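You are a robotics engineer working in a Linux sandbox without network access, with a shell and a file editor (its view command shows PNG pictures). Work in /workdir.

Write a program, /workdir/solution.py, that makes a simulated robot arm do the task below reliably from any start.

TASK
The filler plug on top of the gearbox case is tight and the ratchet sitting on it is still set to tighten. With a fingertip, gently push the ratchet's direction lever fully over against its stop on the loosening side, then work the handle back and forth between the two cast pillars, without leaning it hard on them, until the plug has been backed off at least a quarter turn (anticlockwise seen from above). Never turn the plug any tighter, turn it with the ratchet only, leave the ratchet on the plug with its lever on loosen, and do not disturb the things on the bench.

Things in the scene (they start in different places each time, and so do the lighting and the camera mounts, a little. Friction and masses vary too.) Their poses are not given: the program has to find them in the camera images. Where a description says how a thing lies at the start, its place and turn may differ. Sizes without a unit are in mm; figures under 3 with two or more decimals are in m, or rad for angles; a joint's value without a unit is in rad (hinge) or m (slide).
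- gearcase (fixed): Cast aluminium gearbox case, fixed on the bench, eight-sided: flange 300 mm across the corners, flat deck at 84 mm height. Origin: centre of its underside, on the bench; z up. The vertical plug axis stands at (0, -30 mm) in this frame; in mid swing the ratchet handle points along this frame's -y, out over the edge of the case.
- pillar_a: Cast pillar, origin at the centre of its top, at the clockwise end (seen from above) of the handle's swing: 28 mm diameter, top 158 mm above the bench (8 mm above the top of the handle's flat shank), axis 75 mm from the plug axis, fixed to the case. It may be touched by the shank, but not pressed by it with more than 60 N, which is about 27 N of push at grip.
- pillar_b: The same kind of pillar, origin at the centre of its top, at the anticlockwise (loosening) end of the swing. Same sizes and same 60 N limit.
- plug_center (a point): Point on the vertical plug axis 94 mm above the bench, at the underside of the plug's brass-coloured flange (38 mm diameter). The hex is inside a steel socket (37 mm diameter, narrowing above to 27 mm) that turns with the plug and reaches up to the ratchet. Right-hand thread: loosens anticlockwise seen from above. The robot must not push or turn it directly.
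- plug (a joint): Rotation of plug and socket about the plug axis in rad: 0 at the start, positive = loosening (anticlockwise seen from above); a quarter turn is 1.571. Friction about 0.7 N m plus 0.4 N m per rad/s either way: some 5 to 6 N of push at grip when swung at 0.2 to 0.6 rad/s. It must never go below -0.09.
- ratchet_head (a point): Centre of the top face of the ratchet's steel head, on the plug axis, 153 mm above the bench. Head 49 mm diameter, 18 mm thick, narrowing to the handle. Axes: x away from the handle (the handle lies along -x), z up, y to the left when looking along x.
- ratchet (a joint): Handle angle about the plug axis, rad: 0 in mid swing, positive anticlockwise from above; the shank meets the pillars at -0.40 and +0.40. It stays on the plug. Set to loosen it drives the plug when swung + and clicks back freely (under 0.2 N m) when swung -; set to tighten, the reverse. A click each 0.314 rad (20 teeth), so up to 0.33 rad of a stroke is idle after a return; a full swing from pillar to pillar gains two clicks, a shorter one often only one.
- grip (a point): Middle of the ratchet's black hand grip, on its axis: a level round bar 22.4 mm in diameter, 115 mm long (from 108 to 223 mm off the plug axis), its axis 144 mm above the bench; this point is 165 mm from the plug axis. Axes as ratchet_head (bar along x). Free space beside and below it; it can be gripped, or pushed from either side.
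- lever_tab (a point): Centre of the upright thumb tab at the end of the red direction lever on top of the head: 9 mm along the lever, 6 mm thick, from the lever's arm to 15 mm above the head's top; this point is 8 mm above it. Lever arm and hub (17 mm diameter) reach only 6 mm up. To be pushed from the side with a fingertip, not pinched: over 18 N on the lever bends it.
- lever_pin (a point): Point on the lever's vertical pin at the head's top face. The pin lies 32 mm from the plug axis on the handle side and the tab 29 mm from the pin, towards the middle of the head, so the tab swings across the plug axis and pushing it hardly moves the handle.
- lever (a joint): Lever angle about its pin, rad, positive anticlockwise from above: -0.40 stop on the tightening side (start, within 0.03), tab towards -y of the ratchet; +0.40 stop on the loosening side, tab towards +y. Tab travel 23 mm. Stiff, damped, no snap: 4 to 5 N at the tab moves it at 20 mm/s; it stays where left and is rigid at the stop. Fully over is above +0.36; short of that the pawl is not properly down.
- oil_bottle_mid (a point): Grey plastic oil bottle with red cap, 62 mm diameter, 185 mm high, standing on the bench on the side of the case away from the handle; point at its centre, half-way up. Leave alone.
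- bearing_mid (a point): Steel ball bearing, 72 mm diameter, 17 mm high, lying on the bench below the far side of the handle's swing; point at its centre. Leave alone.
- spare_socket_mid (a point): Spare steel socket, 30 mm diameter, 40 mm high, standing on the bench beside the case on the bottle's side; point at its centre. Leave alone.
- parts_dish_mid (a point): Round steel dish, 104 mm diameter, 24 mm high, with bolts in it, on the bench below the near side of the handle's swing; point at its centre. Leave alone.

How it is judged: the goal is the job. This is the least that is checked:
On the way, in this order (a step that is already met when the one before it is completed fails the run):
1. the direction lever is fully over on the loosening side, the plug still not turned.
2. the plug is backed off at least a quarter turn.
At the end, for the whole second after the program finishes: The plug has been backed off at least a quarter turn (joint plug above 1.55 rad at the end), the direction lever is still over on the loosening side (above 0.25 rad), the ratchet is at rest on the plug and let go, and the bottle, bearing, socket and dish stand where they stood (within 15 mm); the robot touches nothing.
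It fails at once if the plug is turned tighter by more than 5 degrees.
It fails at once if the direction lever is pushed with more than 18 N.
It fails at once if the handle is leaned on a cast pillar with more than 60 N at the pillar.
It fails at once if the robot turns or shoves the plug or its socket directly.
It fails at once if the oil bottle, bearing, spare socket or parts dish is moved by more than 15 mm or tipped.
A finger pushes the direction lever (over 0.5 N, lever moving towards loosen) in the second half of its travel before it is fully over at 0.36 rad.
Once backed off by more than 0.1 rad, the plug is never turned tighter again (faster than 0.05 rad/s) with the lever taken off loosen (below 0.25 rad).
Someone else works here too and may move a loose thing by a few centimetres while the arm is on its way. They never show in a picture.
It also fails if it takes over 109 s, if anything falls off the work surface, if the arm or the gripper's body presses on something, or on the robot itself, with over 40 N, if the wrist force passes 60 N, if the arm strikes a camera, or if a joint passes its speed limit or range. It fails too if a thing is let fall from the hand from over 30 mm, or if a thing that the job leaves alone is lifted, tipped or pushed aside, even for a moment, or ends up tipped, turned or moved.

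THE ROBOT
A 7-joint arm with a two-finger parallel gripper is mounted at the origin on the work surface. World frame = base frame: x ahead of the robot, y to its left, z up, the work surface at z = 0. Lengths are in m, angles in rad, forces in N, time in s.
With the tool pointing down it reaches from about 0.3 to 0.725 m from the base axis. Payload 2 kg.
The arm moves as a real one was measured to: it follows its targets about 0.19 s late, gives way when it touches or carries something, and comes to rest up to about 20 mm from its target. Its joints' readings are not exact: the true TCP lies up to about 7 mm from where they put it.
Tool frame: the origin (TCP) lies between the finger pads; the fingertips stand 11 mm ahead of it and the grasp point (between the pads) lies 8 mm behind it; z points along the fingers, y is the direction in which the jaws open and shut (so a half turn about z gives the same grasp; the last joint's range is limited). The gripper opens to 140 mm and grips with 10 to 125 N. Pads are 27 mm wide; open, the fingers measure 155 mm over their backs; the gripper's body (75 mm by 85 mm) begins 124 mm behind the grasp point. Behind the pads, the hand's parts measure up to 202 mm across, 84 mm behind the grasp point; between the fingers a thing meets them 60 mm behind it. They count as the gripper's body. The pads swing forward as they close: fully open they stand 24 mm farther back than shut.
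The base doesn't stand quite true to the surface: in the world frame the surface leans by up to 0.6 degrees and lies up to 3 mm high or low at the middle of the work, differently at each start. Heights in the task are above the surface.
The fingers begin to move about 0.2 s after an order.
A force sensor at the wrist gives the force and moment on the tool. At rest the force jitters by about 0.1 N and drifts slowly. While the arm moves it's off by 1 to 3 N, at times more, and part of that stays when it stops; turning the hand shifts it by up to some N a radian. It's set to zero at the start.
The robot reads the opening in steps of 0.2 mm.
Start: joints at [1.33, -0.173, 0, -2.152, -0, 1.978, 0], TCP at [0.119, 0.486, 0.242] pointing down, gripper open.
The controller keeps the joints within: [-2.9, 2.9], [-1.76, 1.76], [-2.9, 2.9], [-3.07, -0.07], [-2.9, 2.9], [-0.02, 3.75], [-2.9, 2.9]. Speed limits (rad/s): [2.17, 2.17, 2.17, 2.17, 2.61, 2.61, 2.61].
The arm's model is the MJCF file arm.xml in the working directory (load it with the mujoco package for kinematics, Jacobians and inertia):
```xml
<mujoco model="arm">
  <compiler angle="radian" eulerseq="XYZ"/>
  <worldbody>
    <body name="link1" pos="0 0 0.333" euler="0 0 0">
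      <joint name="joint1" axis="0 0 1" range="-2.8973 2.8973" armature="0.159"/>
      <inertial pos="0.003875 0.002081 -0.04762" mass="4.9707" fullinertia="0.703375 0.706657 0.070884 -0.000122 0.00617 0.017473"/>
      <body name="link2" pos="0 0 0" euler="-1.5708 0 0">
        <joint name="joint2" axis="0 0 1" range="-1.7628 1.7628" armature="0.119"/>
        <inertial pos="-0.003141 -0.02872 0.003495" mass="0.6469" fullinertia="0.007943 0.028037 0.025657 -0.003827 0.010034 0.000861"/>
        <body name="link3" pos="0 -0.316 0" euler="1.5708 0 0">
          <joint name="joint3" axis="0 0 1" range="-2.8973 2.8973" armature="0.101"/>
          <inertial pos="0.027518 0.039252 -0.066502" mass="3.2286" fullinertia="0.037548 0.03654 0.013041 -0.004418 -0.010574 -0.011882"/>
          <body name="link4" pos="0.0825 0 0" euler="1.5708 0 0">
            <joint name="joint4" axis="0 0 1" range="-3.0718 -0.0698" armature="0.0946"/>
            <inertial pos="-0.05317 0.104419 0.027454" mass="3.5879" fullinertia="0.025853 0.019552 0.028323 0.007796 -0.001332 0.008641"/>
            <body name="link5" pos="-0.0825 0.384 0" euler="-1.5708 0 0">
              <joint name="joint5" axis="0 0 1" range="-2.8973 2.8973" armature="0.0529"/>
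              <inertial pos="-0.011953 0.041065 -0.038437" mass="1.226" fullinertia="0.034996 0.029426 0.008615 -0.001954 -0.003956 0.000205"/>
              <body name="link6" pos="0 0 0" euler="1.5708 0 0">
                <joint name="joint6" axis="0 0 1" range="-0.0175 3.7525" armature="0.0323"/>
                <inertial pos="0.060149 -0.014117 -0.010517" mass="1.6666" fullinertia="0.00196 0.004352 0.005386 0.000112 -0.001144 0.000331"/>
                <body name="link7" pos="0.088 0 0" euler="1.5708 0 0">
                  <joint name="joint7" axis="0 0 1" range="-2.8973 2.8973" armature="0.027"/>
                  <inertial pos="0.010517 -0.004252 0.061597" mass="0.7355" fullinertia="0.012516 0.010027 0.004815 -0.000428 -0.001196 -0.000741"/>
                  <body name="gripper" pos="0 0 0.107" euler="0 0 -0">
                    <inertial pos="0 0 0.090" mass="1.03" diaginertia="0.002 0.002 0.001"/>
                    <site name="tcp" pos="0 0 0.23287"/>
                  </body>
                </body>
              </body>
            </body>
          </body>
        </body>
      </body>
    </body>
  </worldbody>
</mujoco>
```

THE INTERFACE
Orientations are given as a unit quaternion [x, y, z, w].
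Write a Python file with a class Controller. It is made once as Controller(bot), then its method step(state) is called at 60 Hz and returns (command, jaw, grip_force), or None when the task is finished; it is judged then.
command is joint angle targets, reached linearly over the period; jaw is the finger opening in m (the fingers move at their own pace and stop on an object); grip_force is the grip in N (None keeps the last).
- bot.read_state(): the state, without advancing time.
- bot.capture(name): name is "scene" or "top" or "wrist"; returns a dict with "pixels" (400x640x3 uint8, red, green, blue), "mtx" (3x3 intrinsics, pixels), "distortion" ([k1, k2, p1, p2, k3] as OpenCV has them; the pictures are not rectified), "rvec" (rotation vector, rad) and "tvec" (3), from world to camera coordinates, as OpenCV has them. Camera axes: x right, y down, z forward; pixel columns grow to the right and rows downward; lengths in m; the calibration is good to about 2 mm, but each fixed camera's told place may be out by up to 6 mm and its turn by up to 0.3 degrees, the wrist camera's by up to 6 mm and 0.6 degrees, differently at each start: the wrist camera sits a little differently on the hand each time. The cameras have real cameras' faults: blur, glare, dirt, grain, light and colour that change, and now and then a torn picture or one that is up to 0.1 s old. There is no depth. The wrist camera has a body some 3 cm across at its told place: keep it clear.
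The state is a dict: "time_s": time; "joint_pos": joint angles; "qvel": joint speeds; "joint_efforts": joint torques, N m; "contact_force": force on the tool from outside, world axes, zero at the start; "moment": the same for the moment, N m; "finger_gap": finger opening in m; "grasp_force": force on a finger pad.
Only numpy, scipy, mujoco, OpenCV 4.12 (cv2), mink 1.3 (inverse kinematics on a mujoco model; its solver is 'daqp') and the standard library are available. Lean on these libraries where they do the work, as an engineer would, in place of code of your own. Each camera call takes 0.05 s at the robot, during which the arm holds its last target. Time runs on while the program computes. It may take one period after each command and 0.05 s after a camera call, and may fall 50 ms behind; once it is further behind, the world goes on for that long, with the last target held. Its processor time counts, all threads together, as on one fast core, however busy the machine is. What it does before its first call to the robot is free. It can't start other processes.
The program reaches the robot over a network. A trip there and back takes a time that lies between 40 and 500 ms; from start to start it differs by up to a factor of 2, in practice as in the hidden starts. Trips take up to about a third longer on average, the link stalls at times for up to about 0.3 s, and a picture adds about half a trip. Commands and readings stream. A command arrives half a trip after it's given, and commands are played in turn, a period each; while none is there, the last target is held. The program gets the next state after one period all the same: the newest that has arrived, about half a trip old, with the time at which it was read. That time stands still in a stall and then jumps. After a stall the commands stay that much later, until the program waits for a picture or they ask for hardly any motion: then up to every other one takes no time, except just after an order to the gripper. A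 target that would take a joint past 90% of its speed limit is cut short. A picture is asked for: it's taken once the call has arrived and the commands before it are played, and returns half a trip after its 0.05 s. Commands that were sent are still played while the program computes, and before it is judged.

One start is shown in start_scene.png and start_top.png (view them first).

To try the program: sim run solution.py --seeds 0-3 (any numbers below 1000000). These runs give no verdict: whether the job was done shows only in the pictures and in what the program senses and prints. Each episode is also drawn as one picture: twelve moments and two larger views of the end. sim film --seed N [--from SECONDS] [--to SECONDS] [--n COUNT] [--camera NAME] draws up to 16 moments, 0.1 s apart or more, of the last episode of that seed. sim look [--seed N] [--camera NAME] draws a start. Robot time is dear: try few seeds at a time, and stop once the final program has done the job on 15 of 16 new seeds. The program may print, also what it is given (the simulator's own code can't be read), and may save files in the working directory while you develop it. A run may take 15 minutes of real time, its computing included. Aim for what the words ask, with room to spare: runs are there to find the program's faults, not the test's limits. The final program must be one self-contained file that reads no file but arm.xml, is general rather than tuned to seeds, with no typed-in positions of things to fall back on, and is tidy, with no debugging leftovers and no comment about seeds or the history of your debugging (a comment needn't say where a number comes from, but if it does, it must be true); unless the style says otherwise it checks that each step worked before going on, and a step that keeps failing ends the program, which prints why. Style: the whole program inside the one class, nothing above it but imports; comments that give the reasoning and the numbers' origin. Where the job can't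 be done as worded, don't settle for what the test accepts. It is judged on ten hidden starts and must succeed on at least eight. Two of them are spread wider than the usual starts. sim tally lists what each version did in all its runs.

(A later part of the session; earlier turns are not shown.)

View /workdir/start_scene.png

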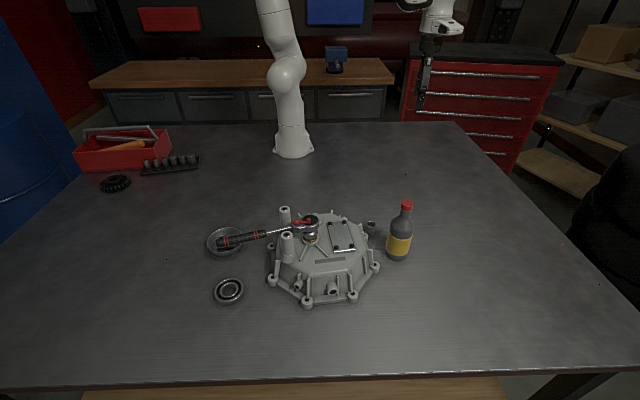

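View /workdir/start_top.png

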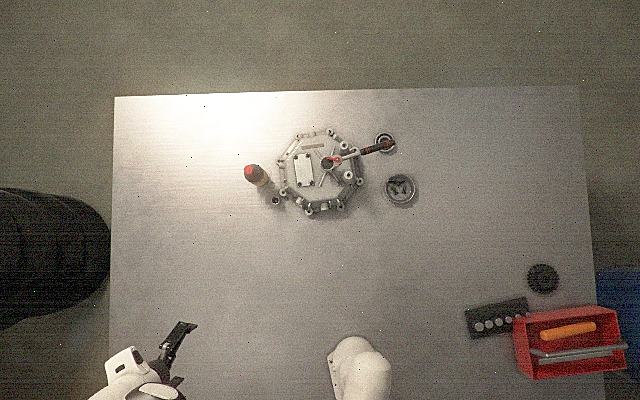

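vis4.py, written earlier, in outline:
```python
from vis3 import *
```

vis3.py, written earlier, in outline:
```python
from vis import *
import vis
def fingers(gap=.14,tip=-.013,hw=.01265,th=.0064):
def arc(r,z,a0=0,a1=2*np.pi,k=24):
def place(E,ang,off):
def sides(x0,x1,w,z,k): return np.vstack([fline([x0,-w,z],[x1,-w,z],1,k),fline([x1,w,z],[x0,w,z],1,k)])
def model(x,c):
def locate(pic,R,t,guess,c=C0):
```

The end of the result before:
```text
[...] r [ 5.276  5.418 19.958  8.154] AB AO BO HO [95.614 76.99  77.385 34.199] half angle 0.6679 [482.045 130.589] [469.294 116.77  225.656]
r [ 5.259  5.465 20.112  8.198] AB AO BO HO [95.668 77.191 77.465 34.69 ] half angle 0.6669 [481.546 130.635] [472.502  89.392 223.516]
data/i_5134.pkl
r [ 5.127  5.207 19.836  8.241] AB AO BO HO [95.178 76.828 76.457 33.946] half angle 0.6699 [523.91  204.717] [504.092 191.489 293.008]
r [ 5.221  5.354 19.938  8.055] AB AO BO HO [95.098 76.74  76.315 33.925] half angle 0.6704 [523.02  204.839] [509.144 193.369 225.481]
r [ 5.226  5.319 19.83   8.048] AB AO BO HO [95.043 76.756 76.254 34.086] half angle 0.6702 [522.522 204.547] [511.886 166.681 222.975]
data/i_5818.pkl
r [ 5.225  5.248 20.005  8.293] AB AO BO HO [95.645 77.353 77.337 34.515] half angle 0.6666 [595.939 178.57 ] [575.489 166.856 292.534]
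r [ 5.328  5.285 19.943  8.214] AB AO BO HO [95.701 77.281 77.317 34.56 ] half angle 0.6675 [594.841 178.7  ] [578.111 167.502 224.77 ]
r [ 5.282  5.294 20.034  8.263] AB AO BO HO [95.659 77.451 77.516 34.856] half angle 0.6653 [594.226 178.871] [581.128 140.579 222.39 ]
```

```bash
cd /workdir; cat > vis5.py <<'E'
from vis4 import *
import vis4
def model(x,c):
    o=x[:3];case,h,lv=x[3:6];dx,rb,rd,rh,wa,wg,wt,pin=c
    bores=np.vstack([place(place(arc(rb,.005),0,[-.075,0,0]),case+s*.685,o) for s in(-1,1)])
    dark=place(np.vstack([place(arc(rd,0,-1.3,1.3,24),0,[dx,0,0]),sides(-.19,-.12,wg,-.009,15)]),h,o)
    lev=place(place(np.vstack([arc(rh,.004,.8,2*np.pi-.8),sides(.011,.022,wa,.004,10),sides(.026,.032,wt,.011,6)]),lv,[-pin,0,0]),h,o)
    E=np.vstack([bores,dark,lev]);E[:,3:]*=-1
    return E,np.r_[np.zeros(len(bores)+len(dark),int),np.ones(len(lev),int)]
C1=np.array([.0018,.0053,.02,.0082,.0035,.0112,.003,.032])
import vis3;vis3.C0[0]=.685
L=[];CS=[]
for f in sorted(glob.glob('data/[ei]_*.pkl')):
    d=pickle.load(open(f,'rb'));P=d['pics'];(Rm,tm),*_=calib([P[0]]);print(f)
    for i in ((2,4,6) if 'e_' in f else (1,2,3)):
        pic=P[i];p,Rt=fk(pic['state']['joint_pos']);R=Rm@Rt.T;t=tm-R@p
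        x,ok,s,x0,ch=locate(pic,R,t,np.array(d['c']))
        im=cv2.GaussianBlur(pic['pixels'].astype(np.float32),(0,0),.8);ch[1]=im[...,1:].mean(2)-im[...,0]
        w=model(x,C1)[1];st=np.array([1,1,3,15,10,40])*1e-3
        x,ok,e=vis4.fit(ch,w,lambda x:px(pic,R,t,model(x,C1)[0]),x0,(8,5,3,2),st);print(x[:3]*1e3,x[3:],x0[3:],round(ok.mean(),2))
        y,ok,e=vis4.fit(ch,w,lambda y:px(pic,R,t,model(y,y[6:])[0]),np.r_[x,C1],(3,2),np.r_[st,[.001]*8]);CS.append(np.r_[y[6:]*1e3,y[5],ok.mean()])
        if len(CS)%3==2:
            uv=px(pic,R,t,model(x,C1)[0])[0]
            im=cv2.resize(pic['pixels'][...,::-1],None,fx=3,fy=3,interpolation=cv2.INTER_CUBIC)
            for u in uv:cv2.circle(im,tuple(np.round(u*3+1).astype(int)),1,(0,255,0),-1)
            L.append(im[:800,630:1260])
print(np.array(CS),np.median(CS,0))
cv2.imwrite('pics/a.png',np.vstack([np.hstack(L[:3]),np.hstack(L[3:])]))
E
python vis5.py
```

View /workdir/pics/a.png

```text
data/e_5591.pkl
[552.284  77.431 151.486] [ 1.353  1.396 -0.367] [ 1.359  1.379 -0.4  ] 0.94
[551.396  77.953 151.799] [ 1.354  1.397 -0.367] [ 1.346  1.346 -0.36 ] 0.87
[551.408  77.942 151.794] [ 1.354  1.397 -0.366] [ 1.346  1.346 -0.36 ] 0.88
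data/e_5818.pkl
[595.2    75.727 153.433] [ 1.611  1.529 -0.376] [ 1.613  1.573 -0.4  ] 0.97
[593.974  76.144 153.047] [ 1.614  1.53  -0.376] [ 1.613  1.573 -0.36 ] 0.91
[593.979  76.228 152.979] [ 1.614  1.53  -0.377] [ 1.613  1.573 -0.36 ] 0.91
data/e_6102.pkl
[613.557  72.763 154.656] [ 1.379  1.517 -0.358] [ 1.371  1.551 -0.36 ] 0.96
[611.857  73.366 155.087] [ 1.381  1.517 -0.356] [ 1.382  1.562 -0.36 ] 0.91
[611.858  73.355 155.065] [ 1.382  1.518 -0.358] [ 1.382  1.562 -0.36 ] 0.91
data/i_4745.pkl
[483.771 127.631 155.521] [ 1.604  1.819 -0.372] [ 1.602  1.862 -0.36 ] 0.97
[482.645 127.946 155.103] [ 1.606  1.82  -0.368] [ 1.602  1.862 -0.36 ] 0.92
[481.777 127.552 155.579] [ 1.61   1.885 -0.367] [ 1.613  1.873 -0.36 ] 0.88
data/i_5134.pkl
[524.026 202.703 153.155] [ 1.779  1.582 -0.372] [ 1.783  1.623 -0.4  ] 0.97
[523.009 202.975 153.137] [ 1.781  1.584 -0.376] [ 1.783  1.623 -0.4  ] 0.92
[522.498 202.728 152.759] [ 1.782  1.583 -0.374] [ 1.783  1.623 -0.4  ] 0.96
data/i_5818.pkl
[595.634 175.754 155.73 ] [ 1.51   1.557 -0.383] [ 1.508  1.588 -0.36 ] 0.98
[594.638 175.888 155.446] [ 1.51   1.557 -0.386] [ 1.508  1.588 -0.36 ] 0.94
[594.135 175.585 155.541] [ 1.51   1.557 -0.381] [ 1.508  1.588 -0.36 ] 1.0
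[[ 1.784  5.287 20.001  8.252  3.64  10.517  3.296 31.796 -0.369  0.949]
 [ 1.7    5.328 20.188  8.122  3.43  10.664  3.067 31.758 -0.367  0.886]
 [ 1.592  5.316 20.224  8.12   3.44  10.625  3.083 31.773 -0.368  0.886]
 [ 2.527  5.209 19.539  8.315  3.634 10.73   3.293 31.864 -0.376  0.968]
 [ 1.441  5.317 20.177  8.15   3.471 10.801  2.956 31.847 -0.378  0.905]
 [ 1.192  5.311 20.327  8.107  3.461 10.81   2.981 31.954 -0.379  0.905]
 [ 1.958  5.179 19.928  8.294  3.617 10.562  3.236 31.586 -0.361  0.975]
 [ 1.802  5.237 20.05   8.09   3.481 10.677  2.984 31.811 -0.358  0.918]
 [ 1.857  5.193 19.988  8.122  3.497 10.641  2.969 31.746 -0.36   0.918]
 [ 2.727  5.215 19.506  8.317  3.572 10.753  3.261 31.838 -0.37   0.975]
 [ 1.965  5.316 20.003  8.167  3.493 10.733  3.046 31.59  -0.372  0.924]
 [ 2.748  5.351 19.614  8.651  3.5   10.522  3.054 30.963 -0.375  0.88 ]
 [ 1.916  5.194 19.742  8.26   3.616 10.483  3.254 31.848 -0.375  0.975]
 [ 1.639  5.235 20.029  8.079  3.495 10.554  3.012 31.853 -0.378  0.924]
 [ 1.382  5.253 20.099  8.126  3.47  10.54   3.006 31.997 -0.375  0.994]
 [ 2.841  5.201 19.478  8.219  3.689 10.689  3.284 31.813 -0.385  0.981]
 [ 2.207  5.261 19.776  8.173  3.5   10.773  3.134 31.889 -0.385  0.937]
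 [ 3.476  5.253 19.115  8.221  3.503 10.729  3.114 31.861 -0.38   1.   ]] [ 1.887  5.253 19.994  8.17   3.499 10.67   3.075 31.826 -0.375  0.93 ]
```

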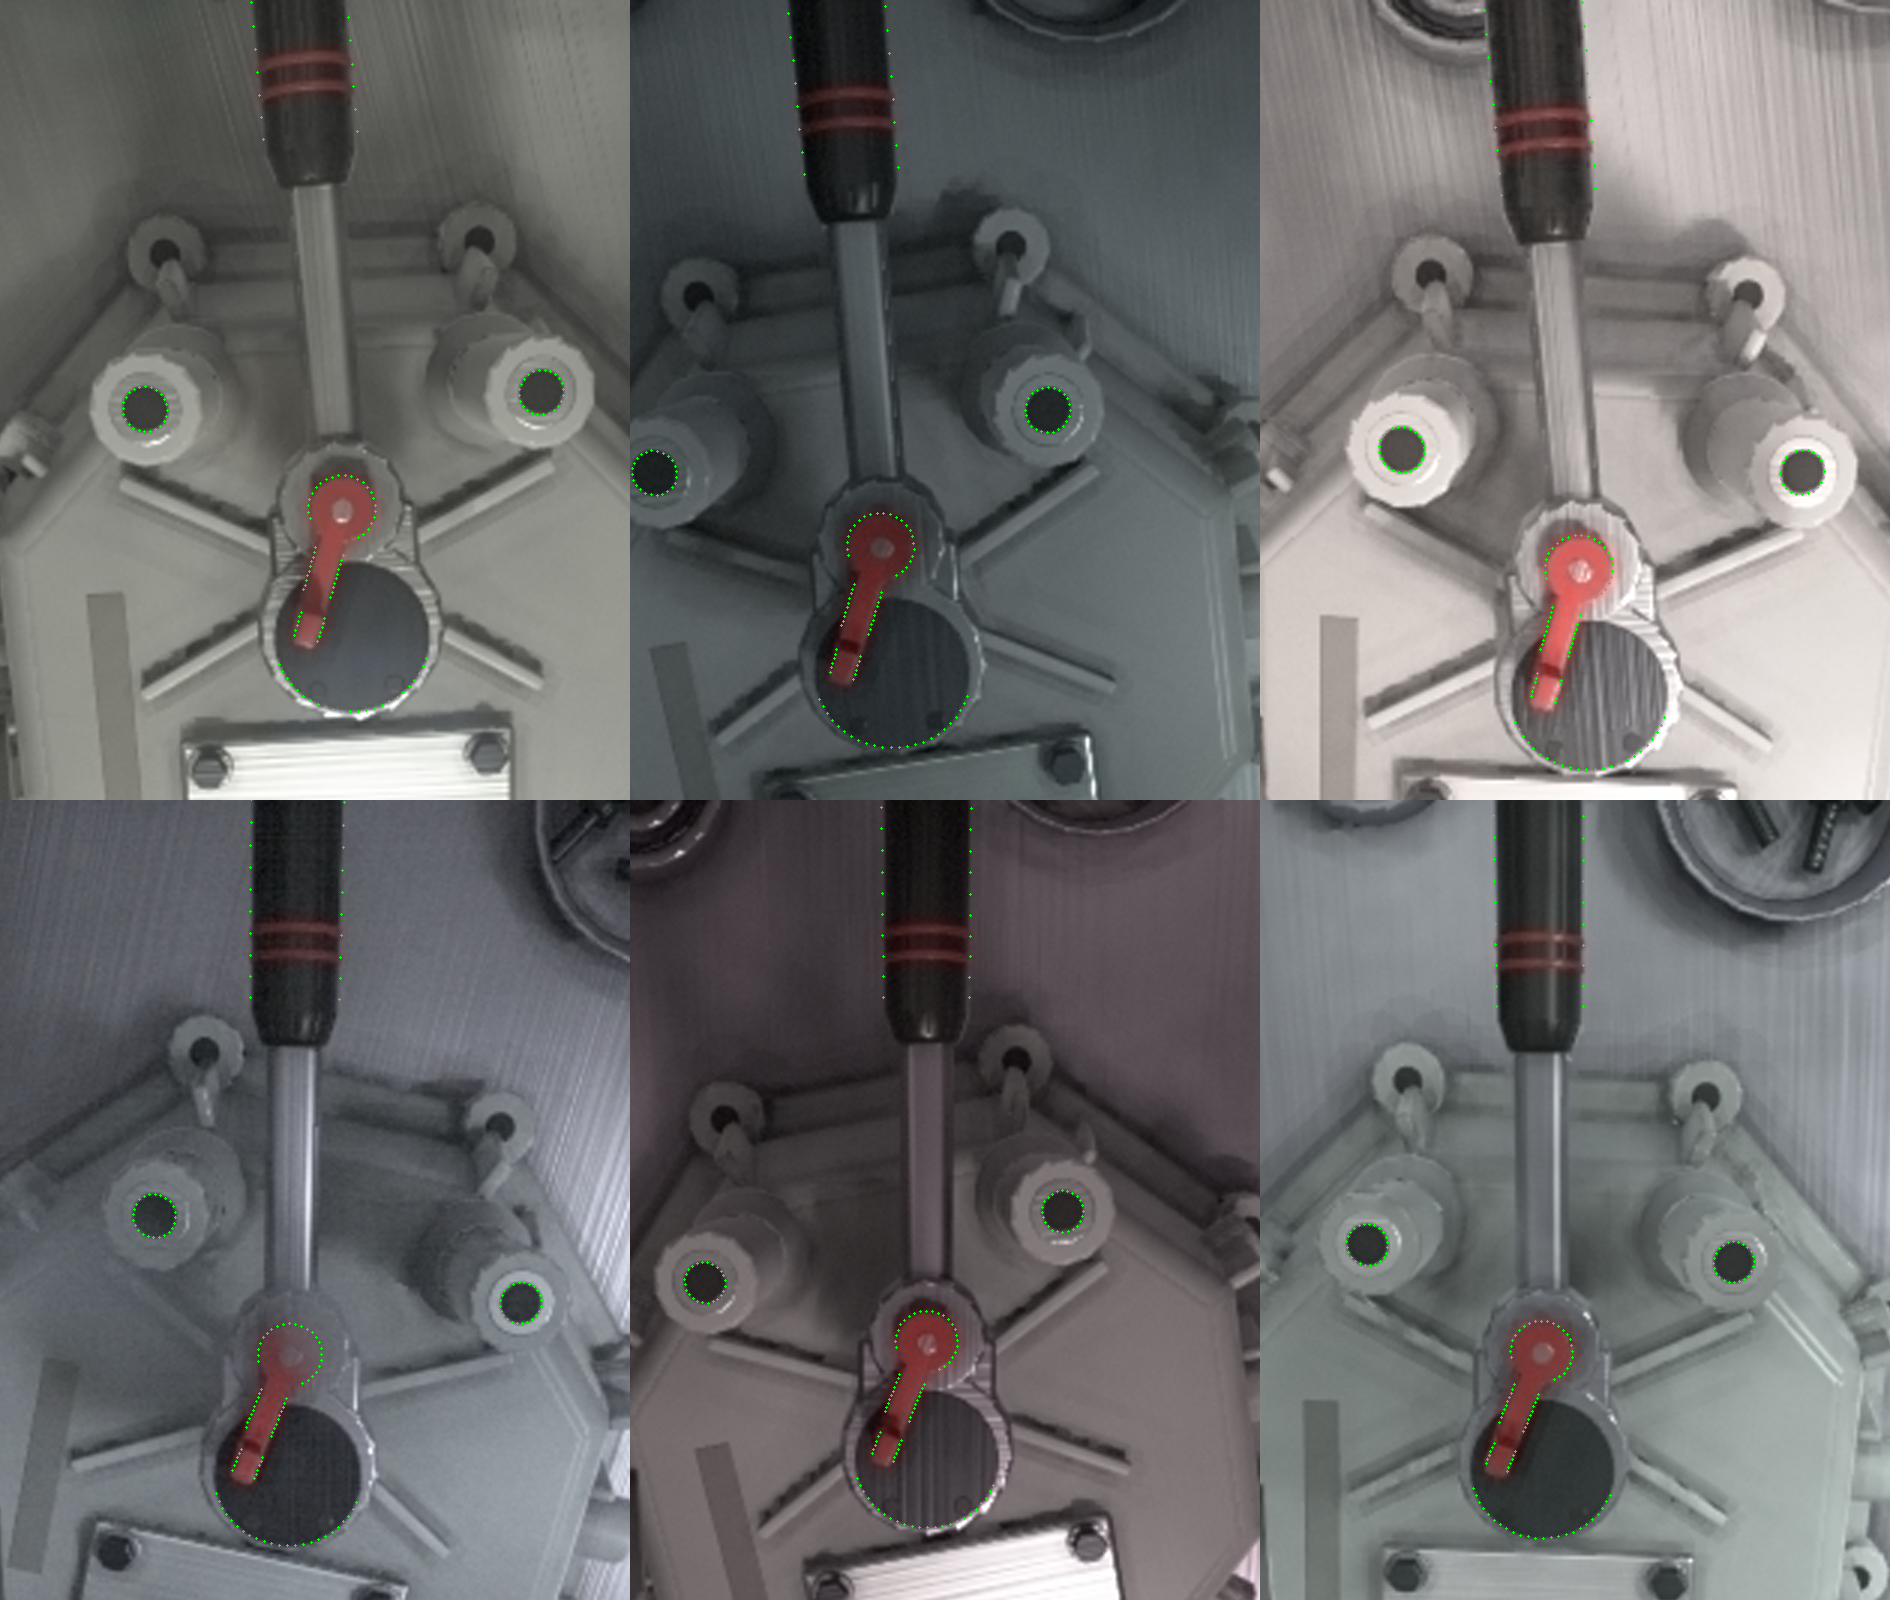

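```bash
cd /workdir; cat > solution.py <<'E'
from collections import deque

import cv2
import mink
import mujoco
import numpy as np
from scipy import ndimage, optimize


class Controller:
    """Sets a ratchet to loosen with a fingertip, then ratchets the plug loose.

    The job is one generator (job) that yields once per control period. It sets
    a wanted hand pose and a wanted push; command() turns those into joint
    targets. The arm is soft, so a push is bounded by what is asked for, however
    late the readings come.

    Units are m, rad, N, s. A "heading" is the world direction of an x axis
    (away from the handle). The hand keeps the ratchet's heading throughout:
    the jaws then work across the handle and the wrist camera is above it.
    """

    DT = 1 / 60

    # The arm acts as springs on the joints plus a spring at the flange. These
    # values reproduce the joint efforts logged at rest.
    JOINT_SPRINGS = np.diag([40., 30, 50, 25, 35, 25, 10])
    FLANGE_SPRINGS = np.diag([400., 400, 400, 15, 15, 15])
    # Dry friction (N m) and uncompensated weight (N), from slow joint sweeps.
    FRICTION = np.array([0.78, 1.02, 0.72, 0.85, 0.86, 0.66, 0.36])
    SAG = 3.55

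    # From the task description.
    HEAD_HEIGHT = 0.153
    PIN_RADIUS = 0.032
    PILLAR_RADIUS = 0.075
    GRIP_BELOW_HEAD = 0.009
    GRIP_DIAMETER = 0.0224
    LEVER_OVER = 0.36
    CLICK = 2 * np.pi / 20
    OPEN = 0.14
    TIP_AHEAD = 0.011
    GRASP_BEHIND = 0.008
    # Each pillar's bearing from mid swing, measured in wrist pictures.
    PILLAR_BEARING = 0.685

    # Hand height over the head for pictures: close, yet well clear of the tab.
    LOOK_HEIGHT = 0.065
    # Fingertip over the head: above the lever's 6 mm arm, below the 15 mm tab top.
    TIP_HEIGHT = 0.007
    # About twice what moves the lever, under half the 18 N that bends it.
    LEVER_PUSH = 8.0
    # Where the grip is held: the pads lie well on it and the reach stays short.
    HOLD_RADIUS = 0.15
    # Just inside the pillars (0.40); 0.75 in all, where two clicks need 0.65.
    SWING = 0.375
    # A quarter turn and most of a click to spare.
    TURN_WANTED = np.pi / 2 + 0.25

    def __init__(self, bot):
        self.bot = bot
        self.model = mujoco.MjModel.from_xml_path("arm.xml")
        self.sensed = mink.Configuration(self.model)
        self.wanted = mink.Configuration(self.model)
        self.hand_task = mink.FrameTask("tcp", "site", 1.0, 0.3)
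        # Holding joint 3 at zero uses up the spare freedom.
        self.elbow_task = mink.PostureTask(self.model, [0, 0, 0.3, 0, 0, 0, 0])
        self.elbow_task.set_target(np.zeros(7))
        self.limits = [mink.ConfigurationLimit(self.model, min_distance_from_limits=0.06)]

        self.forces = deque(maxlen=8)
        self.sense(bot.read_state())
        self.wanted.update(self.state["joint_pos"])
        # Wanted hand pose (x, y, z, heading), the tool always pointing down.
        self.pose = np.r_[self.tcp, np.arctan2(self.axes[1, 0], self.axes[0, 0])]
        self.path = deque([self.tcp] * 45, maxlen=45)
        self.push = np.zeros(3)
        self.soft_axis = np.zeros(3)
        self.trim = np.zeros(3)
        self.sliding = np.zeros(7)
        self.jaw = self.OPEN
        self.force_zero = np.zeros(3)
        self.force_limit = np.inf

        self.finger_pictures = []
        self.camera_fix = (np.eye(3), np.zeros(3))
        self.head = self.case = self.handle = self.lever = None
        self.steps = self.run()

    def step(self, state):
        elapsed = min(state["time_s"] - self.state["time_s"], 2 * self.DT)
        self.sense(state)
        try:
            next(self.steps)
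        except StopIteration:
            return None
        # 30 N of grip holds the bar against the 6 N or so that swings it.
        return self.command(elapsed), self.jaw, 30.0

    # ------------------------------------------------------------------ the job

    def run(self):
        try:
            yield from self.job()
        except RuntimeError as reason:
            print(f"Stopped: {reason}.")
            yield from self.withdraw()

    def job(self):
        yield from self.find_ratchet()
        yield from self.set_lever()
        yield from self.take_handle()
        turned = yield from self.work_handle()
        yield from self.withdraw()
        yield from self.look()
        if self.lever < self.LEVER_OVER - 0.03:
            raise RuntimeError(f"the lever has come off its stop ({self.lever:.2f} rad)")
        print(f"Done: plug backed off about {turned:.2f} rad, lever at {self.lever:.2f} rad.")

    def find_ratchet(self):
        for camera in ("top", "top", "top", "scene", "scene"):
            found = self.spot_ratchet(self.bot.capture(camera))
            if found is not None:
                break
        else:
            raise RuntimeError("the fixed cameras do not show the ratchet")
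        self.head, self.handle = found
        self.finger_pictures.append(self.bot.capture("wrist"))
        # Cross at 0.3 m, over 0.1 m above the oil bottle.
        yield from self.move(np.r_[self.pose[:2], 0.30, self.pose[3]], 0.6)
        yield from self.move(np.r_[self.head[:2], 0.30, self.handle], 2.4)
        yield from self.move(self.at_ratchet(-0.01, 0, self.LOOK_HEIGHT), 1.0)
        yield from self.settle(0.01)
        yield from self.calibrate_camera()
        yield from self.look()

    def look(self):
        """Measure head, case, handle and lever; two pictures have to agree."""
        self.jaw = self.OPEN
        # Other viewpoints get round glare or dirt on the lens.
        for x, y in ((-0.01, 0), (0.005, 0.025), (-0.02, -0.025)):
            yield from self.move(self.at_ratchet(x, y, self.LOOK_HEIGHT))
            yield from self.settle(0.01)
            fits = []
            for _ in range(3):
                fit = self.fit_ratchet(self.bot.capture("wrist"))
                if fit is None:
                    continue
                for other in fits:
                    if np.all(abs(fit - other) < [0.0015, 0.0015, 0.002, 0.015, 0.015, 0.03]):
                        mean = (fit + other) / 2
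                        self.head = mean[:3]
                        self.case, self.handle, self.lever = mean[3:]
                        return
                fits.append(fit)
        raise RuntimeError("the wrist camera cannot make out the ratchet")

    def set_lever(self):
        height = self.TIP_HEIGHT
        for _ in range(3):
            short_by = yield from self.push_lever(height)
            yield from self.look()
            print(f"Lever seen at {self.lever:.3f} rad, fingertip {1e3 * short_by:.1f} mm "
                  "short of the stop's expected place.")
            if self.lever > self.LEVER_OVER:
                return
            # Past the stop means over the tab; far short means against the head.
            if short_by < -0.004:
                height -= 0.003
            elif short_by > 0.015:
                height += 0.003
        raise RuntimeError("the lever will not go over to loosen")

    def push_lever(self, height):
        """Push the tab with the back of the shut fingers; return how short they stop."""
        # Hand y at which the 7.5 mm thick finger meets the tab (24.5 to 33.5 mm
        # from the pin, 6 mm thick) at the tightening and at the loosening stop.
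        meet, stop = -0.0233, -0.0007
        start = meet - 0.007
        z = height + self.TIP_AHEAD
        across = self.turn([0, 1, 0], self.handle)
        self.jaw = 0.0
        yield from self.move(self.at_ratchet(0, start, z + 0.02), 1.0)
        yield from self.settle(0.003)
        self.guard(8.0)
        yield from self.move(self.at_ratchet(0, start, z), 0.9)
        if not (yield from self.settle(0.001)) and abs(self.tcp[2] - self.pose[2]) > 0.003:
            raise RuntimeError("the fingertip does not get to the tab's height")

        self.guard(13.0)
        self.soft_axis = across
        for share in self.ramp(2.6):
            y = start + share * (stop - start)
            self.pose = self.at_ratchet(0, y, z)
            self.push = across * np.interp(y, [meet - 0.002, meet + 0.006], [0, 3.5])
            yield
        yield from self.lean(self.LEVER_PUSH * across, 1.2)
        yield from self.wait(0.8)
        short_by = (self.pose[:3] - self.tcp) @ across

        # Back off sideways first, so that lifting does not drag the tab.
        yield from self.lean(np.zeros(3), 0.5)
        yield from self.move(self.at_ratchet(0, stop - 0.012, z), 0.7)
        self.soft_axis = np.zeros(3)
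        yield from self.move(self.at_ratchet(0, stop - 0.012, self.LOOK_HEIGHT), 0.8)
        self.force_limit = np.inf
        return short_by

    def take_handle(self):
        for _ in range(2):
            self.jaw = 0.07
            yield from self.move(self.at_ratchet(-self.HOLD_RADIUS, 0, 0.04), 1.3)
            yield from self.settle(0.005)
            self.guard(10.0)
            yield from self.move(self.at_grip(self.handle - self.case), 1.2)
            yield from self.settle(0.002)
            self.guard(20.0)
            self.jaw = 0.0
            yield from self.wait(1.1)
            if abs(self.state["finger_gap"] - self.GRIP_DIAMETER) < 0.004:
                return
            yield from self.withdraw()
            yield from self.look()
        raise RuntimeError("the fingers do not close on the grip")

    def work_handle(self):
        """Swing until the plug has turned enough; return the turn."""
        # Loosening comes first: that way is harmless whichever way the pawl lies.
        turned = 0.0
        for stroke in range(6):
            if stroke:
                yield from self.swing(-1)
            gain = yield from self.swing(+1)
            turned += gain
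            print(f"Stroke {stroke + 1}: {gain:.2f} rad under load.")
            if turned > self.TURN_WANTED:
                return turned
            if stroke and gain < self.CLICK / 2:
                raise RuntimeError("the ratchet does not drive the plug")
            if self.state["time_s"] > 90:
                break
        raise RuntimeError(f"the plug has only turned {turned:.2f} rad in the time allowed")

    def swing(self, way):
        """Swing to one end (+1 loosens); return the angle covered under load."""
        begin, end = self.pose[3] - self.case, way * self.SWING
        # The plug takes 0.7 N m and more, clicking back under 0.2 N m.
        torque = 0.75 if way > 0 else -0.1
        before = self.push @ self.soft_axis * self.HOLD_RADIUS
        self.trace = []

        def carry(angle, torque):
            self.pose = self.at_grip(angle)
            self.soft_axis = self.turn([0, -1, 0], self.pose[3])
            self.push = self.soft_axis * torque / self.HOLD_RADIUS
            self.trace.append((self.held_angle(), self.plug_torque()))

        for tick, share in enumerate(self.ramp(0.6 + abs(end - begin) / 0.35)):
            carry(begin + share * (end - begin),
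                  np.interp(tick * self.DT, [0, 0.6], [before, torque]))
            yield
        # Once the readings have caught up, push harder until the handle is
        # there. 1.6 N m would be 22 N on a pillar, against the 60 N allowed.
        since = self.state["time_s"]
        while way * (end - self.held_angle()) > 0.015 and abs(torque) < 1.6:
            if self.state["time_s"] - since > 0.45:
                torque += way * 0.4 * self.DT
            carry(end, torque)
            yield
        if abs(self.state["finger_gap"] - self.GRIP_DIAMETER) > 0.004:
            raise RuntimeError("the grip has slipped out of the fingers")
        if way * (end - self.held_angle()) > 0.08:
            raise RuntimeError("the handle is stuck short of the pillar")
        angles, torques = np.array(self.trace).T
        return np.diff(angles) @ (torques[1:] > 0.35)

    def withdraw(self):
        """Stop pushing, let go and rise clear."""
        self.force_limit = np.inf
        yield from self.lean(np.zeros(3), 0.5)
        # Shut fingers beside the lever must stay shut, or they would sweep it.
        if self.state["finger_gap"] > 0.01:
            self.jaw = 0.07
            yield from self.wait(0.9)
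        self.soft_axis = np.zeros(3)
        clear = max(self.pose[2], self.HEAD_HEIGHT + self.LOOK_HEIGHT)
        yield from self.move(np.r_[self.pose[:2], clear, self.pose[3]], 1.0)
        yield from self.wait(0.3)

    # ----------------------------------------------------------------- geometry

    @staticmethod
    def turn(vectors, heading):
        c, s = np.cos(heading), np.sin(heading)
        return np.asarray(vectors) @ np.array([[c, s, 0], [-s, c, 0], [0, 0, 1]])

    def at_ratchet(self, x, y, z):
        """Hand pose at a point given in the frame of the ratchet's head."""
        return np.r_[self.head + self.turn([x, y, z], self.handle), self.handle]

    def at_grip(self, angle):
        """Hand pose that holds the grip at this angle from mid swing."""
        offset = [-self.HOLD_RADIUS, 0, -self.GRIP_BELOW_HEAD - self.GRASP_BEHIND]
        return np.r_[self.head + self.turn(offset, self.case + angle), self.case + angle]

    def held_angle(self):
        grasp = self.tcp - self.GRASP_BEHIND * self.axes[:, 2]
        x, y, _ = self.turn(self.head - grasp, -self.case)
        return np.arctan2(y, x)

    def plug_torque(self):
        """Torque that the hand puts on the handle about the plug axis."""
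        return -np.cross(self.tcp - self.head, self.force())[2] - self.state["moment"][2]

    # ------------------------------------------------------------------- motion

    def sense(self, state):
        self.state = state
        self.sensed.update(state["joint_pos"])
        site = self.sensed.data.site("tcp")
        self.tcp, self.axes = site.xpos.copy(), site.xmat.reshape(3, 3).copy()
        self.forces.append(state["contact_force"])

    def force(self):
        return np.mean(self.forces, axis=0) - self.force_zero

    def guard(self, limit):
        """Zero the force (the hand must be free) and stop the job above a limit."""
        self.force_zero = np.mean(self.forces, axis=0)
        self.force_limit = limit

    def check_force(self):
        force = np.linalg.norm(self.force())
        if force > self.force_limit:
            raise RuntimeError(f"the hand met {force:.0f} N, over its {self.force_limit:.0f} N limit")

    def ramp(self, seconds):
        """Shares from 0 to 1, one a period, easing in and out over a quarter each."""
        t = np.linspace(0, 1, round(seconds / self.DT) + 2)[1:-1]
        speed = np.minimum(np.minimum(t, 1 - t), 0.25)
        for share in np.cumsum(speed) / speed.sum():
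            self.check_force()
            yield share

    def move(self, goal, seconds=None):
        start = self.pose
        if seconds is None:
            seconds = 0.3 + np.linalg.norm(goal[:3] - start[:3]) / 0.13
        for share in self.ramp(seconds):
            self.pose = start + share * (goal - start)
            yield

    def lean(self, push, seconds):
        start = self.push
        for share in self.ramp(seconds):
            self.push = start + share * (push - start)
            yield

    def wait(self, seconds):
        until = self.state["time_s"] + seconds
        while self.state["time_s"] < until:
            self.check_force()
            yield

    def settle(self, tolerance):
        """Wait up to 2.5 s for the hand to be still and there; say whether it is."""
        until = self.state["time_s"] + 2.5
        while self.state["time_s"] < until:
            tcp, gap = self.tcp, self.state["finger_gap"]
            yield from self.wait(0.15)
            if (np.linalg.norm(self.tcp - tcp) < 0.0005
                    and np.linalg.norm(self.tcp - self.pose[:3]) < tolerance
                    and abs(self.state["finger_gap"] - gap) < 0.001):
                return True
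        return False

    def command(self, elapsed):
        """Joint targets that put the soft arm at the wanted pose with the wanted push."""
        self.path.append(self.pose[:3])
        # The readings trail the orders by 0.2 to 0.75 s. Measuring the error to
        # the nearest point of that stretch of path makes the delay irrelevant.
        errors = np.array(self.path)[:-12] - self.tcp
        error = errors[np.linalg.norm(errors, axis=1).argmin()]
        error -= self.soft_axis * (error @ self.soft_axis)
        self.trim = np.clip(self.trim + elapsed * np.clip(error, -0.004, 0.004), -0.01, 0.01)

        previous = self.wanted.q
        down = mink.SO3.from_rpy_radians(np.pi, 0, self.pose[3])
        self.hand_task.set_target(
            mink.SE3.from_rotation_and_translation(down, self.pose[:3] + self.trim))
        velocity = mink.solve_ik(self.wanted, [self.hand_task, self.elbow_task], self.DT,
                                 "daqp", damping=1e-5, limits=self.limits)
        self.wanted.integrate_inplace(velocity, self.DT)
        q, data = self.wanted.q, self.wanted.data

        # Friction changes sides within 1 mrad of travel, but not faster than in 8 periods.
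        change = np.clip((q - previous) / 0.0005, -0.25, 0.25)
        self.sliding = np.clip(self.sliding + change, -1, 1)

        flange, tip = np.zeros((6, 7)), np.zeros((3, 7))
        mujoco.mj_jacBody(self.model, data, flange[:3], flange[3:], self.model.body("gripper").id)
        mujoco.mj_jacSite(self.model, data, tip, None, self.model.site("tcp").id)
        stiffness = self.JOINT_SPRINGS + flange.T @ self.FLANGE_SPRINGS @ flange
        torque = self.FRICTION * self.sliding + self.SAG * flange[2] + tip.T @ self.push
        return q + np.linalg.solve(stiffness, torque)

    # ------------------------------------------------------------------- vision

    @staticmethod
    def camera_pose(picture):
        rotation = cv2.Rodrigues(np.asarray(picture["rvec"], float))[0]
        return rotation, np.asarray(picture["tvec"], float)

    @staticmethod
    def project(picture, pose, points):
        """Pixels of an array of points (cv2.projectPoints is slow on whole grids)."""
        seen = points @ pose[0].T + pose[1]
        x, y = seen[..., 0] / seen[..., 2], seen[..., 1] / seen[..., 2]
        k1, k2, p1, p2, k3 = picture["distortion"]
        r2 = x * x + y * y
        radial = 1 + r2 * (k1 + r2 * (k2 + r2 * k3))
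        bent = np.stack([x * radial + 2 * p1 * x * y + p2 * (r2 + 2 * x * x),
                         y * radial + 2 * p2 * x * y + p1 * (r2 + 2 * y * y)], axis=-1)
        matrix = np.asarray(picture["mtx"])
        return bent * np.diag(matrix)[:2] + matrix[:2, 2]

    @staticmethod
    def sample(image, pixels):
        return ndimage.map_coordinates(image, [pixels[..., 1], pixels[..., 0]],
                                       order=1, mode="nearest")

    @staticmethod
    def level_grid(centre, half_size, pitch):
        steps = np.arange(-half_size, half_size, pitch)
        return np.stack(np.meshgrid(steps, steps, [0.0]), axis=-1)[:, :, 0] + centre

    @staticmethod
    def peaks(image, floor):
        return (image == ndimage.maximum_filter(image, 9)) & (image > floor)

    def spot_ratchet(self, picture):
        """Rough head position and heading from a fixed camera, or None.

        The ratchet is a red spot (the lever) in line with a dark bar that has
        red rings at both ends. Ring places were read off the top picture.
        """
        pose = self.camera_pose(picture)
        grid = self.level_grid([0.5, 0, self.HEAD_HEIGHT], 0.45, 0.002)
        pixels = self.project(picture, pose, grid).astype(np.float32)
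        plan = cv2.remap(picture["pixels"].astype(np.float32), pixels, None,
                         cv2.INTER_LINEAR, borderMode=cv2.BORDER_REPLICATE)
        # The grey bench fills most of the view and so gives the white balance.
        plan = cv2.GaussianBlur(plan / (np.median(plan, axis=(0, 1)) + 1), (0, 0), 1.2)
        red = np.clip((plan[..., 0] - plan[..., 1:].max(axis=2)) / (plan[..., 0] + 0.15), 0, 1)
        light = np.log(plan[..., 1] + 0.1)
        spots = cv2.GaussianBlur(red, (0, 0), 2.5)
        reach = np.linalg.norm(grid[..., :2], axis=2)
        candidates = self.peaks(spots, 0.06) & (reach > 0.3) & (reach < 0.75)

        # Headings within half a turn of the hand's, so that it turns the short way.
        headings = self.pose[3] + np.arange(-np.pi, np.pi, 0.02)
        along = np.c_[np.cos(headings), np.sin(headings), 0 * headings]
        across = along[:, [1, 0, 2]] * [-1, 1, 0]

        def strip(image, heads, first, last, aside=0.0):
            points = heads + np.linspace(first, last, 11)[:, None, None] * along + aside * across
            return self.sample(image, (points - grid[0, 0]) / 0.002)

        # Real ratchets scored over 0.3 in the top camera, other things 0.11 at most.
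        best, found = 0.17, None
        for spot, redness in zip(grid[candidates], spots[candidates]):
            heads = spot + 0.02 * along + 0.004 * across
            left, bar, right = (np.median(strip(light, heads, -0.215, -0.115, y), axis=0)
                                for y in (0.02, 0.0, -0.02))
            rings = np.minimum(strip(red, heads, -0.145, -0.120).max(axis=0),
                               strip(red, heads, -0.212, -0.187).max(axis=0))
            rings -= strip(red, heads, -0.175, -0.155).mean(axis=0)
            score = np.cbrt(redness * rings.clip(0) * (np.minimum(left, right) - bar).clip(0))
            if score.max() > best:
                best, found = score.max(), (heads[score.argmax()], headings[score.argmax()])
        return found

    # An outline is an array of (point, direction) pairs. In the picture the
    # direction runs anticlockwise round the thing that is outlined.

    @staticmethod
    def line(start, end, count):
        start, end = np.array(start), np.array(end)
        direction = np.tile((end - start) / np.linalg.norm(end - start), (count, 1))
        return np.stack([np.linspace(start, end, count), direction], axis=1)

    @staticmethod
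    def arc(x, z, radius, first, last):
        angles = np.linspace(first, last, 24, endpoint=False)
        c, s, zero = np.cos(angles), np.sin(angles), 0 * angles
        return np.stack([np.c_[x + radius * c, radius * s, z + zero], np.c_[-s, c, zero]], axis=1)

    def flanks(self, first, last, half_width, z, count):
        return np.concatenate([self.line([first, -half_width, z], [last, -half_width, z], count),
                               self.line([last, half_width, z], [first, half_width, z], count)])

    def place(self, outline, heading, origin):
        return self.turn(outline, heading) + [origin, [0, 0, 0]]

    def draw(self, picture, pose, outline):
        """An outline's pixels and their outward normals."""
        pixels = self.project(picture, pose, outline[:, 0])
        ahead = self.project(picture, pose, outline[:, 0] + 1e-4 * outline[:, 1]) - pixels
        return pixels, ahead[:, ::-1] * [-1, 1] / np.linalg.norm(ahead, axis=1, keepdims=True)

    def contrast(self, image, pixels, normals, reach):
        """How much brighter the image is just outside an outline than just inside."""
        return (self.sample(image, pixels + reach * normals)
                - self.sample(image, pixels - reach * normals))

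    def fit_edges(self, images, channel, drawing, values, scales, spans):
        """Move drawing(values) onto dark-inside edges, searching ever less far.

        Each point is looked for in images[channel]. Returns the values and
        which points ended within a pixel of an edge.
        """
        for span in spans:
            pixels, normals = drawing(values)
            shifts = np.arange(-span, span + 0.1, 0.25)
            probes = pixels + shifts[:, None, None] * normals
            rise = np.choose(channel, [self.contrast(im, probes, normals, 0.75) for im in images])
            best = (rise * np.exp(-0.5 * (shifts[:, None] / span) ** 2)).argmax(axis=0)
            edges = pixels + shifts[best, None] * normals
            usable = (rise.max(axis=0) > 0) & (abs(shifts[best]) < span) & (pixels[:, 1] > 2)

            def misses(change):
                return ((drawing(values + change * scales)[0] - edges) * normals).sum(axis=1)

            change = optimize.least_squares(lambda c: misses(c) * usable, 0 * values,
                                            loss="soft_l1", f_scale=span / 6, max_nfev=10).x
            on_edge = usable & (abs(misses(change)) < 1)
            values = values + change * scales
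        return values, on_edge

    def calibrate_camera(self):
        """Correct the wrist camera's told place by finding the open fingertips.

        It may be 6 mm out, too much for a 9 mm tab. Measuring from the
        fingertips also cancels most of the joints' reading errors.
        """
        # The pads' rounded outline shows as 25.3 by 6.4 mm (measured in pictures).
        half, inner, outer = 0.01265, self.OPEN / 2, self.OPEN / 2 + 0.0064
        tip = self.TIP_AHEAD - 0.024
        left = np.concatenate([
            self.line([-half, outer, tip - 0.03], [-half, outer, tip - 0.003], 12),
            self.line([-half, outer - 0.0015, tip], [-half, inner + 0.0015, tip], 8),
            self.line([-0.011, inner, tip], [0.011, inner, tip], 12),
            self.line([half, inner, tip - 0.003], [half, inner, tip - 0.03], 12)])
        fingers = np.concatenate([left, left * [[1, -1, 1], [-1, 1, -1]]])

        for _ in range(3):
            picture = self.bot.capture("wrist")
            self.finger_pictures.append(picture)
            rotation, shift = self.camera_pose(picture)
            yield from self.wait(0.05)
            in_camera = fingers @ (rotation @ self.axes).T
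            in_camera[:, 0] += rotation @ self.tcp + shift
            # Averaging over different backgrounds leaves only the fingers sharp.
            grey = np.mean([p["pixels"].mean(axis=2) for p in self.finger_pictures], axis=0)
            grey = cv2.GaussianBlur(grey, (0, 0), 0.8)

            def fix(values):
                return cv2.Rodrigues(np.array([0, 0, values[3]]))[0], values[:3]

            # Try every shift within 10 mm, then refine shift and roll.
            log_grey, steps = np.log(grey + 10), np.arange(-0.01, 0.0101, 0.001)
            shifts = np.stack(np.meshgrid(steps, steps, steps[::2]), axis=-1).reshape(-1, 3)
            normals = self.draw(picture, fix(np.zeros(4)), in_camera)[1][::2]
            pixels = self.project(picture, fix(np.zeros(4)), in_camera[::2, 0] + shifts[:, None])
            score = np.tanh(self.contrast(log_grey, pixels, normals, 1.5) / 0.15).mean(axis=1)
            values, on_edge = self.fit_edges(
                [grey], 0, lambda v: self.draw(picture, fix(v), in_camera),
                np.r_[shifts[score.argmax()], 0], np.array([0.001, 0.001, 0.001, 0.01]), (3, 2))
            if on_edge.mean() > 0.7:
                self.camera_fix = fix(values)
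                return
        raise RuntimeError("the wrist camera cannot make out the fingertips")

    def find_pillars(self, picture, pose, log_grey):
        """Head position and case heading from the dark bores in the pillars' tops."""
        grid = self.level_grid(np.r_[self.head[:2], self.HEAD_HEIGHT + 0.005], 0.14, 0.001)
        plan = cv2.GaussianBlur(self.sample(log_grey, self.project(picture, pose, grid)), (0, 0), 1)
        # A bore is darker than every point of a ring of 9 mm radius round it.
        ring = np.hypot(*np.ogrid[-9:10, -9:10]).round() == 9
        depth = cv2.erode(plan, ring.astype(np.uint8)) - ndimage.maximum_filter(plan, 5)
        depth = cv2.GaussianBlur(depth, (0, 0), 1)
        peaks = self.peaks(depth, 0.04)
        bores = list(zip(grid[peaks], depth[peaks]))
        apart = 2 * self.PILLAR_RADIUS * np.sin(self.PILLAR_BEARING)
        behind = self.PILLAR_RADIUS * np.cos(self.PILLAR_BEARING)
        best, found = 0.0, None
        for a, depth_a in bores:
            for b, depth_b in bores:
                x, y, _ = self.turn(a - b, -self.handle)
                case = self.handle + np.arctan2(-x, y)
                head = (a + b) / 2 + self.turn([behind, 0, -0.005], case)
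                if (abs(np.hypot(x, y) - apart) < 0.007 and abs(case - self.handle) < 0.7
                        and np.linalg.norm(head - self.head) < 0.045
                        and min(depth_a, depth_b) > best):
                    best, found = min(depth_a, depth_b), (head, case)
        return found

    def fit_ratchet(self, picture):
        """(head x, y, z, case heading, handle heading, lever angle), or None."""
        rotation, shift = self.camera_pose(picture)
        roll, offset = self.camera_fix
        pose = roll @ rotation, roll @ shift + offset
        colour = cv2.GaussianBlur(picture["pixels"].astype(np.float32), (0, 0), 0.8)
        colour *= colour.mean() / colour.mean(axis=(0, 1))
        grey = colour.mean(axis=2)
        log_grey = np.log(grey + 10)
        not_red = colour[..., 1:].mean(axis=2) - colour[..., 0]
        found = self.find_pillars(picture, pose, log_grey)
        if found is None:
            return None
        head, case = found

        # The outlines' sizes are as measured in wrist pictures.
        bore = self.arc(-self.PILLAR_RADIUS, 0.005, 0.0053, 0, 2 * np.pi)
        disc = self.arc(0.0018, 0, 0.02, -1.3, 1.3)
        grip = self.flanks(-0.16, -0.12, 0.0107, -self.GRIP_BELOW_HEAD, 12)
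        lever = np.concatenate([self.arc(0, 0.004, 0.0082, 0.8, 2 * np.pi - 0.8),
                                self.flanks(0.011, 0.022, 0.0035, 0.004, 10),
                                self.flanks(0.026, 0.032, 0.003, 0.011, 6)])

        def parts(values):
            head, (case, handle, angle) = values[:3], values[3:]
            swung = self.place(lever, angle, [-self.PIN_RADIUS, 0, 0])
            return ([self.place(bore, case + s * self.PILLAR_BEARING, head) for s in (-1, 1)]
                    + [self.place(part, handle, head) for part in (disc, grip, swung)])

        def strength(image, outline):
            return self.contrast(image, *self.draw(picture, pose, outline), 2.5).mean()

        # Sweep handle, then lever, through its range to start the fit.
        handle = max(case + np.arange(-0.44, 0.44, 0.015),
                     key=lambda h: strength(log_grey, self.place(grip, h, head)))
        pin = head + self.turn([-self.PIN_RADIUS, 0, 0], handle)
        angle = max(np.arange(-0.44, 0.45, 0.04),
                    key=lambda a: strength(not_red, self.place(lever, handle + a, pin)))
        values = np.r_[head, case, handle, angle]
        part = np.concatenate([np.full(len(p), i) for i, p in enumerate(parts(values))])
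        values, on_edge = self.fit_edges(
            [grey, not_red], (part == 4).astype(int),
            lambda v: self.draw(picture, pose, np.concatenate(parts(v))),
            values, np.array([0.001, 0.001, 0.003, 0.015, 0.01, 0.04]), (5, 3, 2))
        # Both bores, the grip and the lever must be seen; glare may hide the disc.
        if min(on_edge[part == i].mean() for i in (0, 1, 3, 4)) < 0.55:
            return None
        return values if abs(values[2] - self.HEAD_HEIGHT) < 0.015 else None
E
cat > dev.py <<'E'
import pickle, os, time
exec(open('/workdir/solution.py').read())
Base=Controller
TOUCH=os.path.exists('/workdir/TOUCH')
class Bot:
    def __init__(s,b,o): s.b=b;s.o=o
    def read_state(s): return s.b.read_state()
    def capture(s,n):
        p=s.b.capture(n);s.o.pics.append((n,s.o.state['time_s'],p));return p
class Controller(Base):
    def __init__(s,bot):
        s.pics=[];s.log=[];s.fits=[];s.traces=[];super().__init__(Bot(bot,s))
    def fit_ratchet(s,p):
        t=time.process_time();r=super().fit_ratchet(p);s.fits.append((p,s.head,s.handle,s.camera_fix,r))
        print(' fit t=%.1f'%s.state['time_s'],None if r is None else np.round(r,4),'cpu %.2f'%(time.process_time()-t));return r
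    def swing(s,way):
        r=yield from super().swing(way);s.traces.append(np.array(s.trace));print(' swing',way,'t=%.1f'%s.state['time_s'],'angle %.3f'%s.held_angle(),'push %.1f'%(s.push@s.soft_axis));return r
    def set_lever(s):
        print(' fix',np.round(s.camera_fix[1]*1e3,1))
        if TOUCH:
            s.jaw=0
            yield from s.move(s.at_ratchet(.005,.012,.011+.022),1.5);yield from s.settle(.001);s.guard(12)
            s.soft_axis=np.array([0,0,1.])
            while s.force()[2]<3:
                s.pose=s.pose-[0,0,.008/60,0];yield
            print(' touch: tip over head mm',(s.tcp[2]-.011-s.head[2])*1e3)
            yield from s.move(s.at_ratchet(.005,.012,.06),1.);s.soft_axis=np.zeros(3);s.force_limit=np.inf
        yield from super().set_lever()
    def step(s,st):
        r=super().step(st)
        if r is None:
            k='%d'%round(s.head[0]*1e4) if s.head is not None else 'none';print(' key',k)
            pickle.dump(dict(log=s.log,pics=s.pics,fits=s.fits,traces=s.traces),open('/workdir/data/r_%s.pkl'%k,'wb'))
        else: s.log.append(dict(st=st,pose=s.pose.copy(),tcp=s.tcp,axes=s.axes,push=s.push.copy(),trim=s.trim.copy(),f=s.force(),head=s.head,handle=s.handle,case=s.case,cmd=r[0]))
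        return r
E
cat > off.py <<'E'
import pickle,glob,numpy as np,time
from solution import Controller
np.set_printoptions(precision=4,suppress=True,linewidth=170)
for f in sorted(glob.glob('data/[ei]_*.pkl')):
    d=pickle.load(open(f,'rb'));P=d['pics'];i=4 if 'e_' in f else 2
    class B:
        def read_state(s):return P[i]['state']
        def capture(s,n):return P[i]
    c=Controller(B());c.wait=lambda s:iter(())
    t=time.time();c.head,c.handle=c.spot_ratchet(d['top']);print(c.head,c.handle,time.time()-t)
    c.finger_pictures=[P[0]];t=time.time();list(c.calibrate_camera());print(c.camera_fix[1]*1e3,time.time()-t)
    t=time.time();print(c.fit_ratchet(P[i]),time.time()-t)
t=time.time()
for i in range(100):c.command(1/60)
print((time.time()-t)/100)
E
python off.py
```

```text
[0.559  0.0904 0.153 ] 1.323475397549962 0.05819988250732422
Traceback (most recent call last):
  File "/workdir/off.py", line 11, in <module>
    c.finger_pictures=[P[0]];t=time.time();list(c.calibrate_camera());print(c.camera_fix[1]*1e3,time.time()-t)
                                           ~~~~^^^^^^^^^^^^^^^^^^^^^^
  File "/workdir/solution.py", line 582, in calibrate_camera
    raise RuntimeError("the wrist camera cannot make out the fingertips")
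RuntimeError: the wrist camera cannot make out the fingertips
```

```bash
cd /workdir; python - <<'E'
s=open('solution.py').read()
old=s[s.index("        left = np.concatenate(["):s.index("        for _ in range(3):\n            picture = self.bot.capture(\"wrist\")\n            self.finger")]
new='''        finger = np.concatenate([
            self.line([half, inner, tip - 0.03], [half, inner, tip - 0.003], 12),
            self.line([0.011, inner, tip], [-0.011, inner, tip], 12),
            self.line([-half, inner + 0.0015, tip], [-half, outer - 0.0015, tip], 8),
            self.line([-half, outer, tip - 0.003], [-half, outer, tip - 0.03], 12)])
        fingers = np.concatenate([finger, finger * [[1, -1, 1], [-1, 1, -1]]])

'''
open('solution.py','w').write(s.replace(old,new))
E
python off.py
```

```text
[0.559  0.0904 0.153 ] 1.323475397549962 0.05457735061645508
[ 0.0303  3.2475 -0.4045] 0.04819965362548828
[ 0.5513  0.0779  0.152   1.3533  1.3977 -0.3641] 0.0540008544921875
[0.5818 0.0783 0.153 ] 1.4833658934656153 0.04282402992248535
[-6.0137  1.9301 -2.5897] 0.04251456260681152
[ 0.5939  0.0762  0.153   1.6138  1.5311 -0.376 ] 0.04711413383483887
[0.6102 0.0703 0.153 ] 1.4637135810609456 0.042354583740234375
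[-0.4414  2.9275 -3.3739] 0.041831016540527344
[ 0.6118  0.0733  0.1551  1.381   1.5171 -0.3611] 0.051878929138183594
[0.4744 0.118  0.153 ] 1.863604325440746 0.04892253875732422
[-0.2494  0.7846 -6.7669] 0.050521135330200195
[ 0.4825  0.1279  0.1556  1.6064  1.8204 -0.3699] 0.055780649185180664
[0.5134 0.1959 0.153 ] 1.6033185860108168 0.054973602294921875
[ 0.0369 -5.5188 -0.8174] 0.042160749435424805
[ 0.523   0.2029  0.1532  1.7803  1.5836 -0.378 ] 0.04968428611755371
[0.5818 0.1699 0.153 ] 1.5832063562684242 0.03940868377685547
[-1.7168 -2.8348  1.2023] 0.04602861404418945
[ 0.5946  0.176   0.1555  1.5088  1.5568 -0.3853] 0.05888056755065918
0.000162200927734375
```

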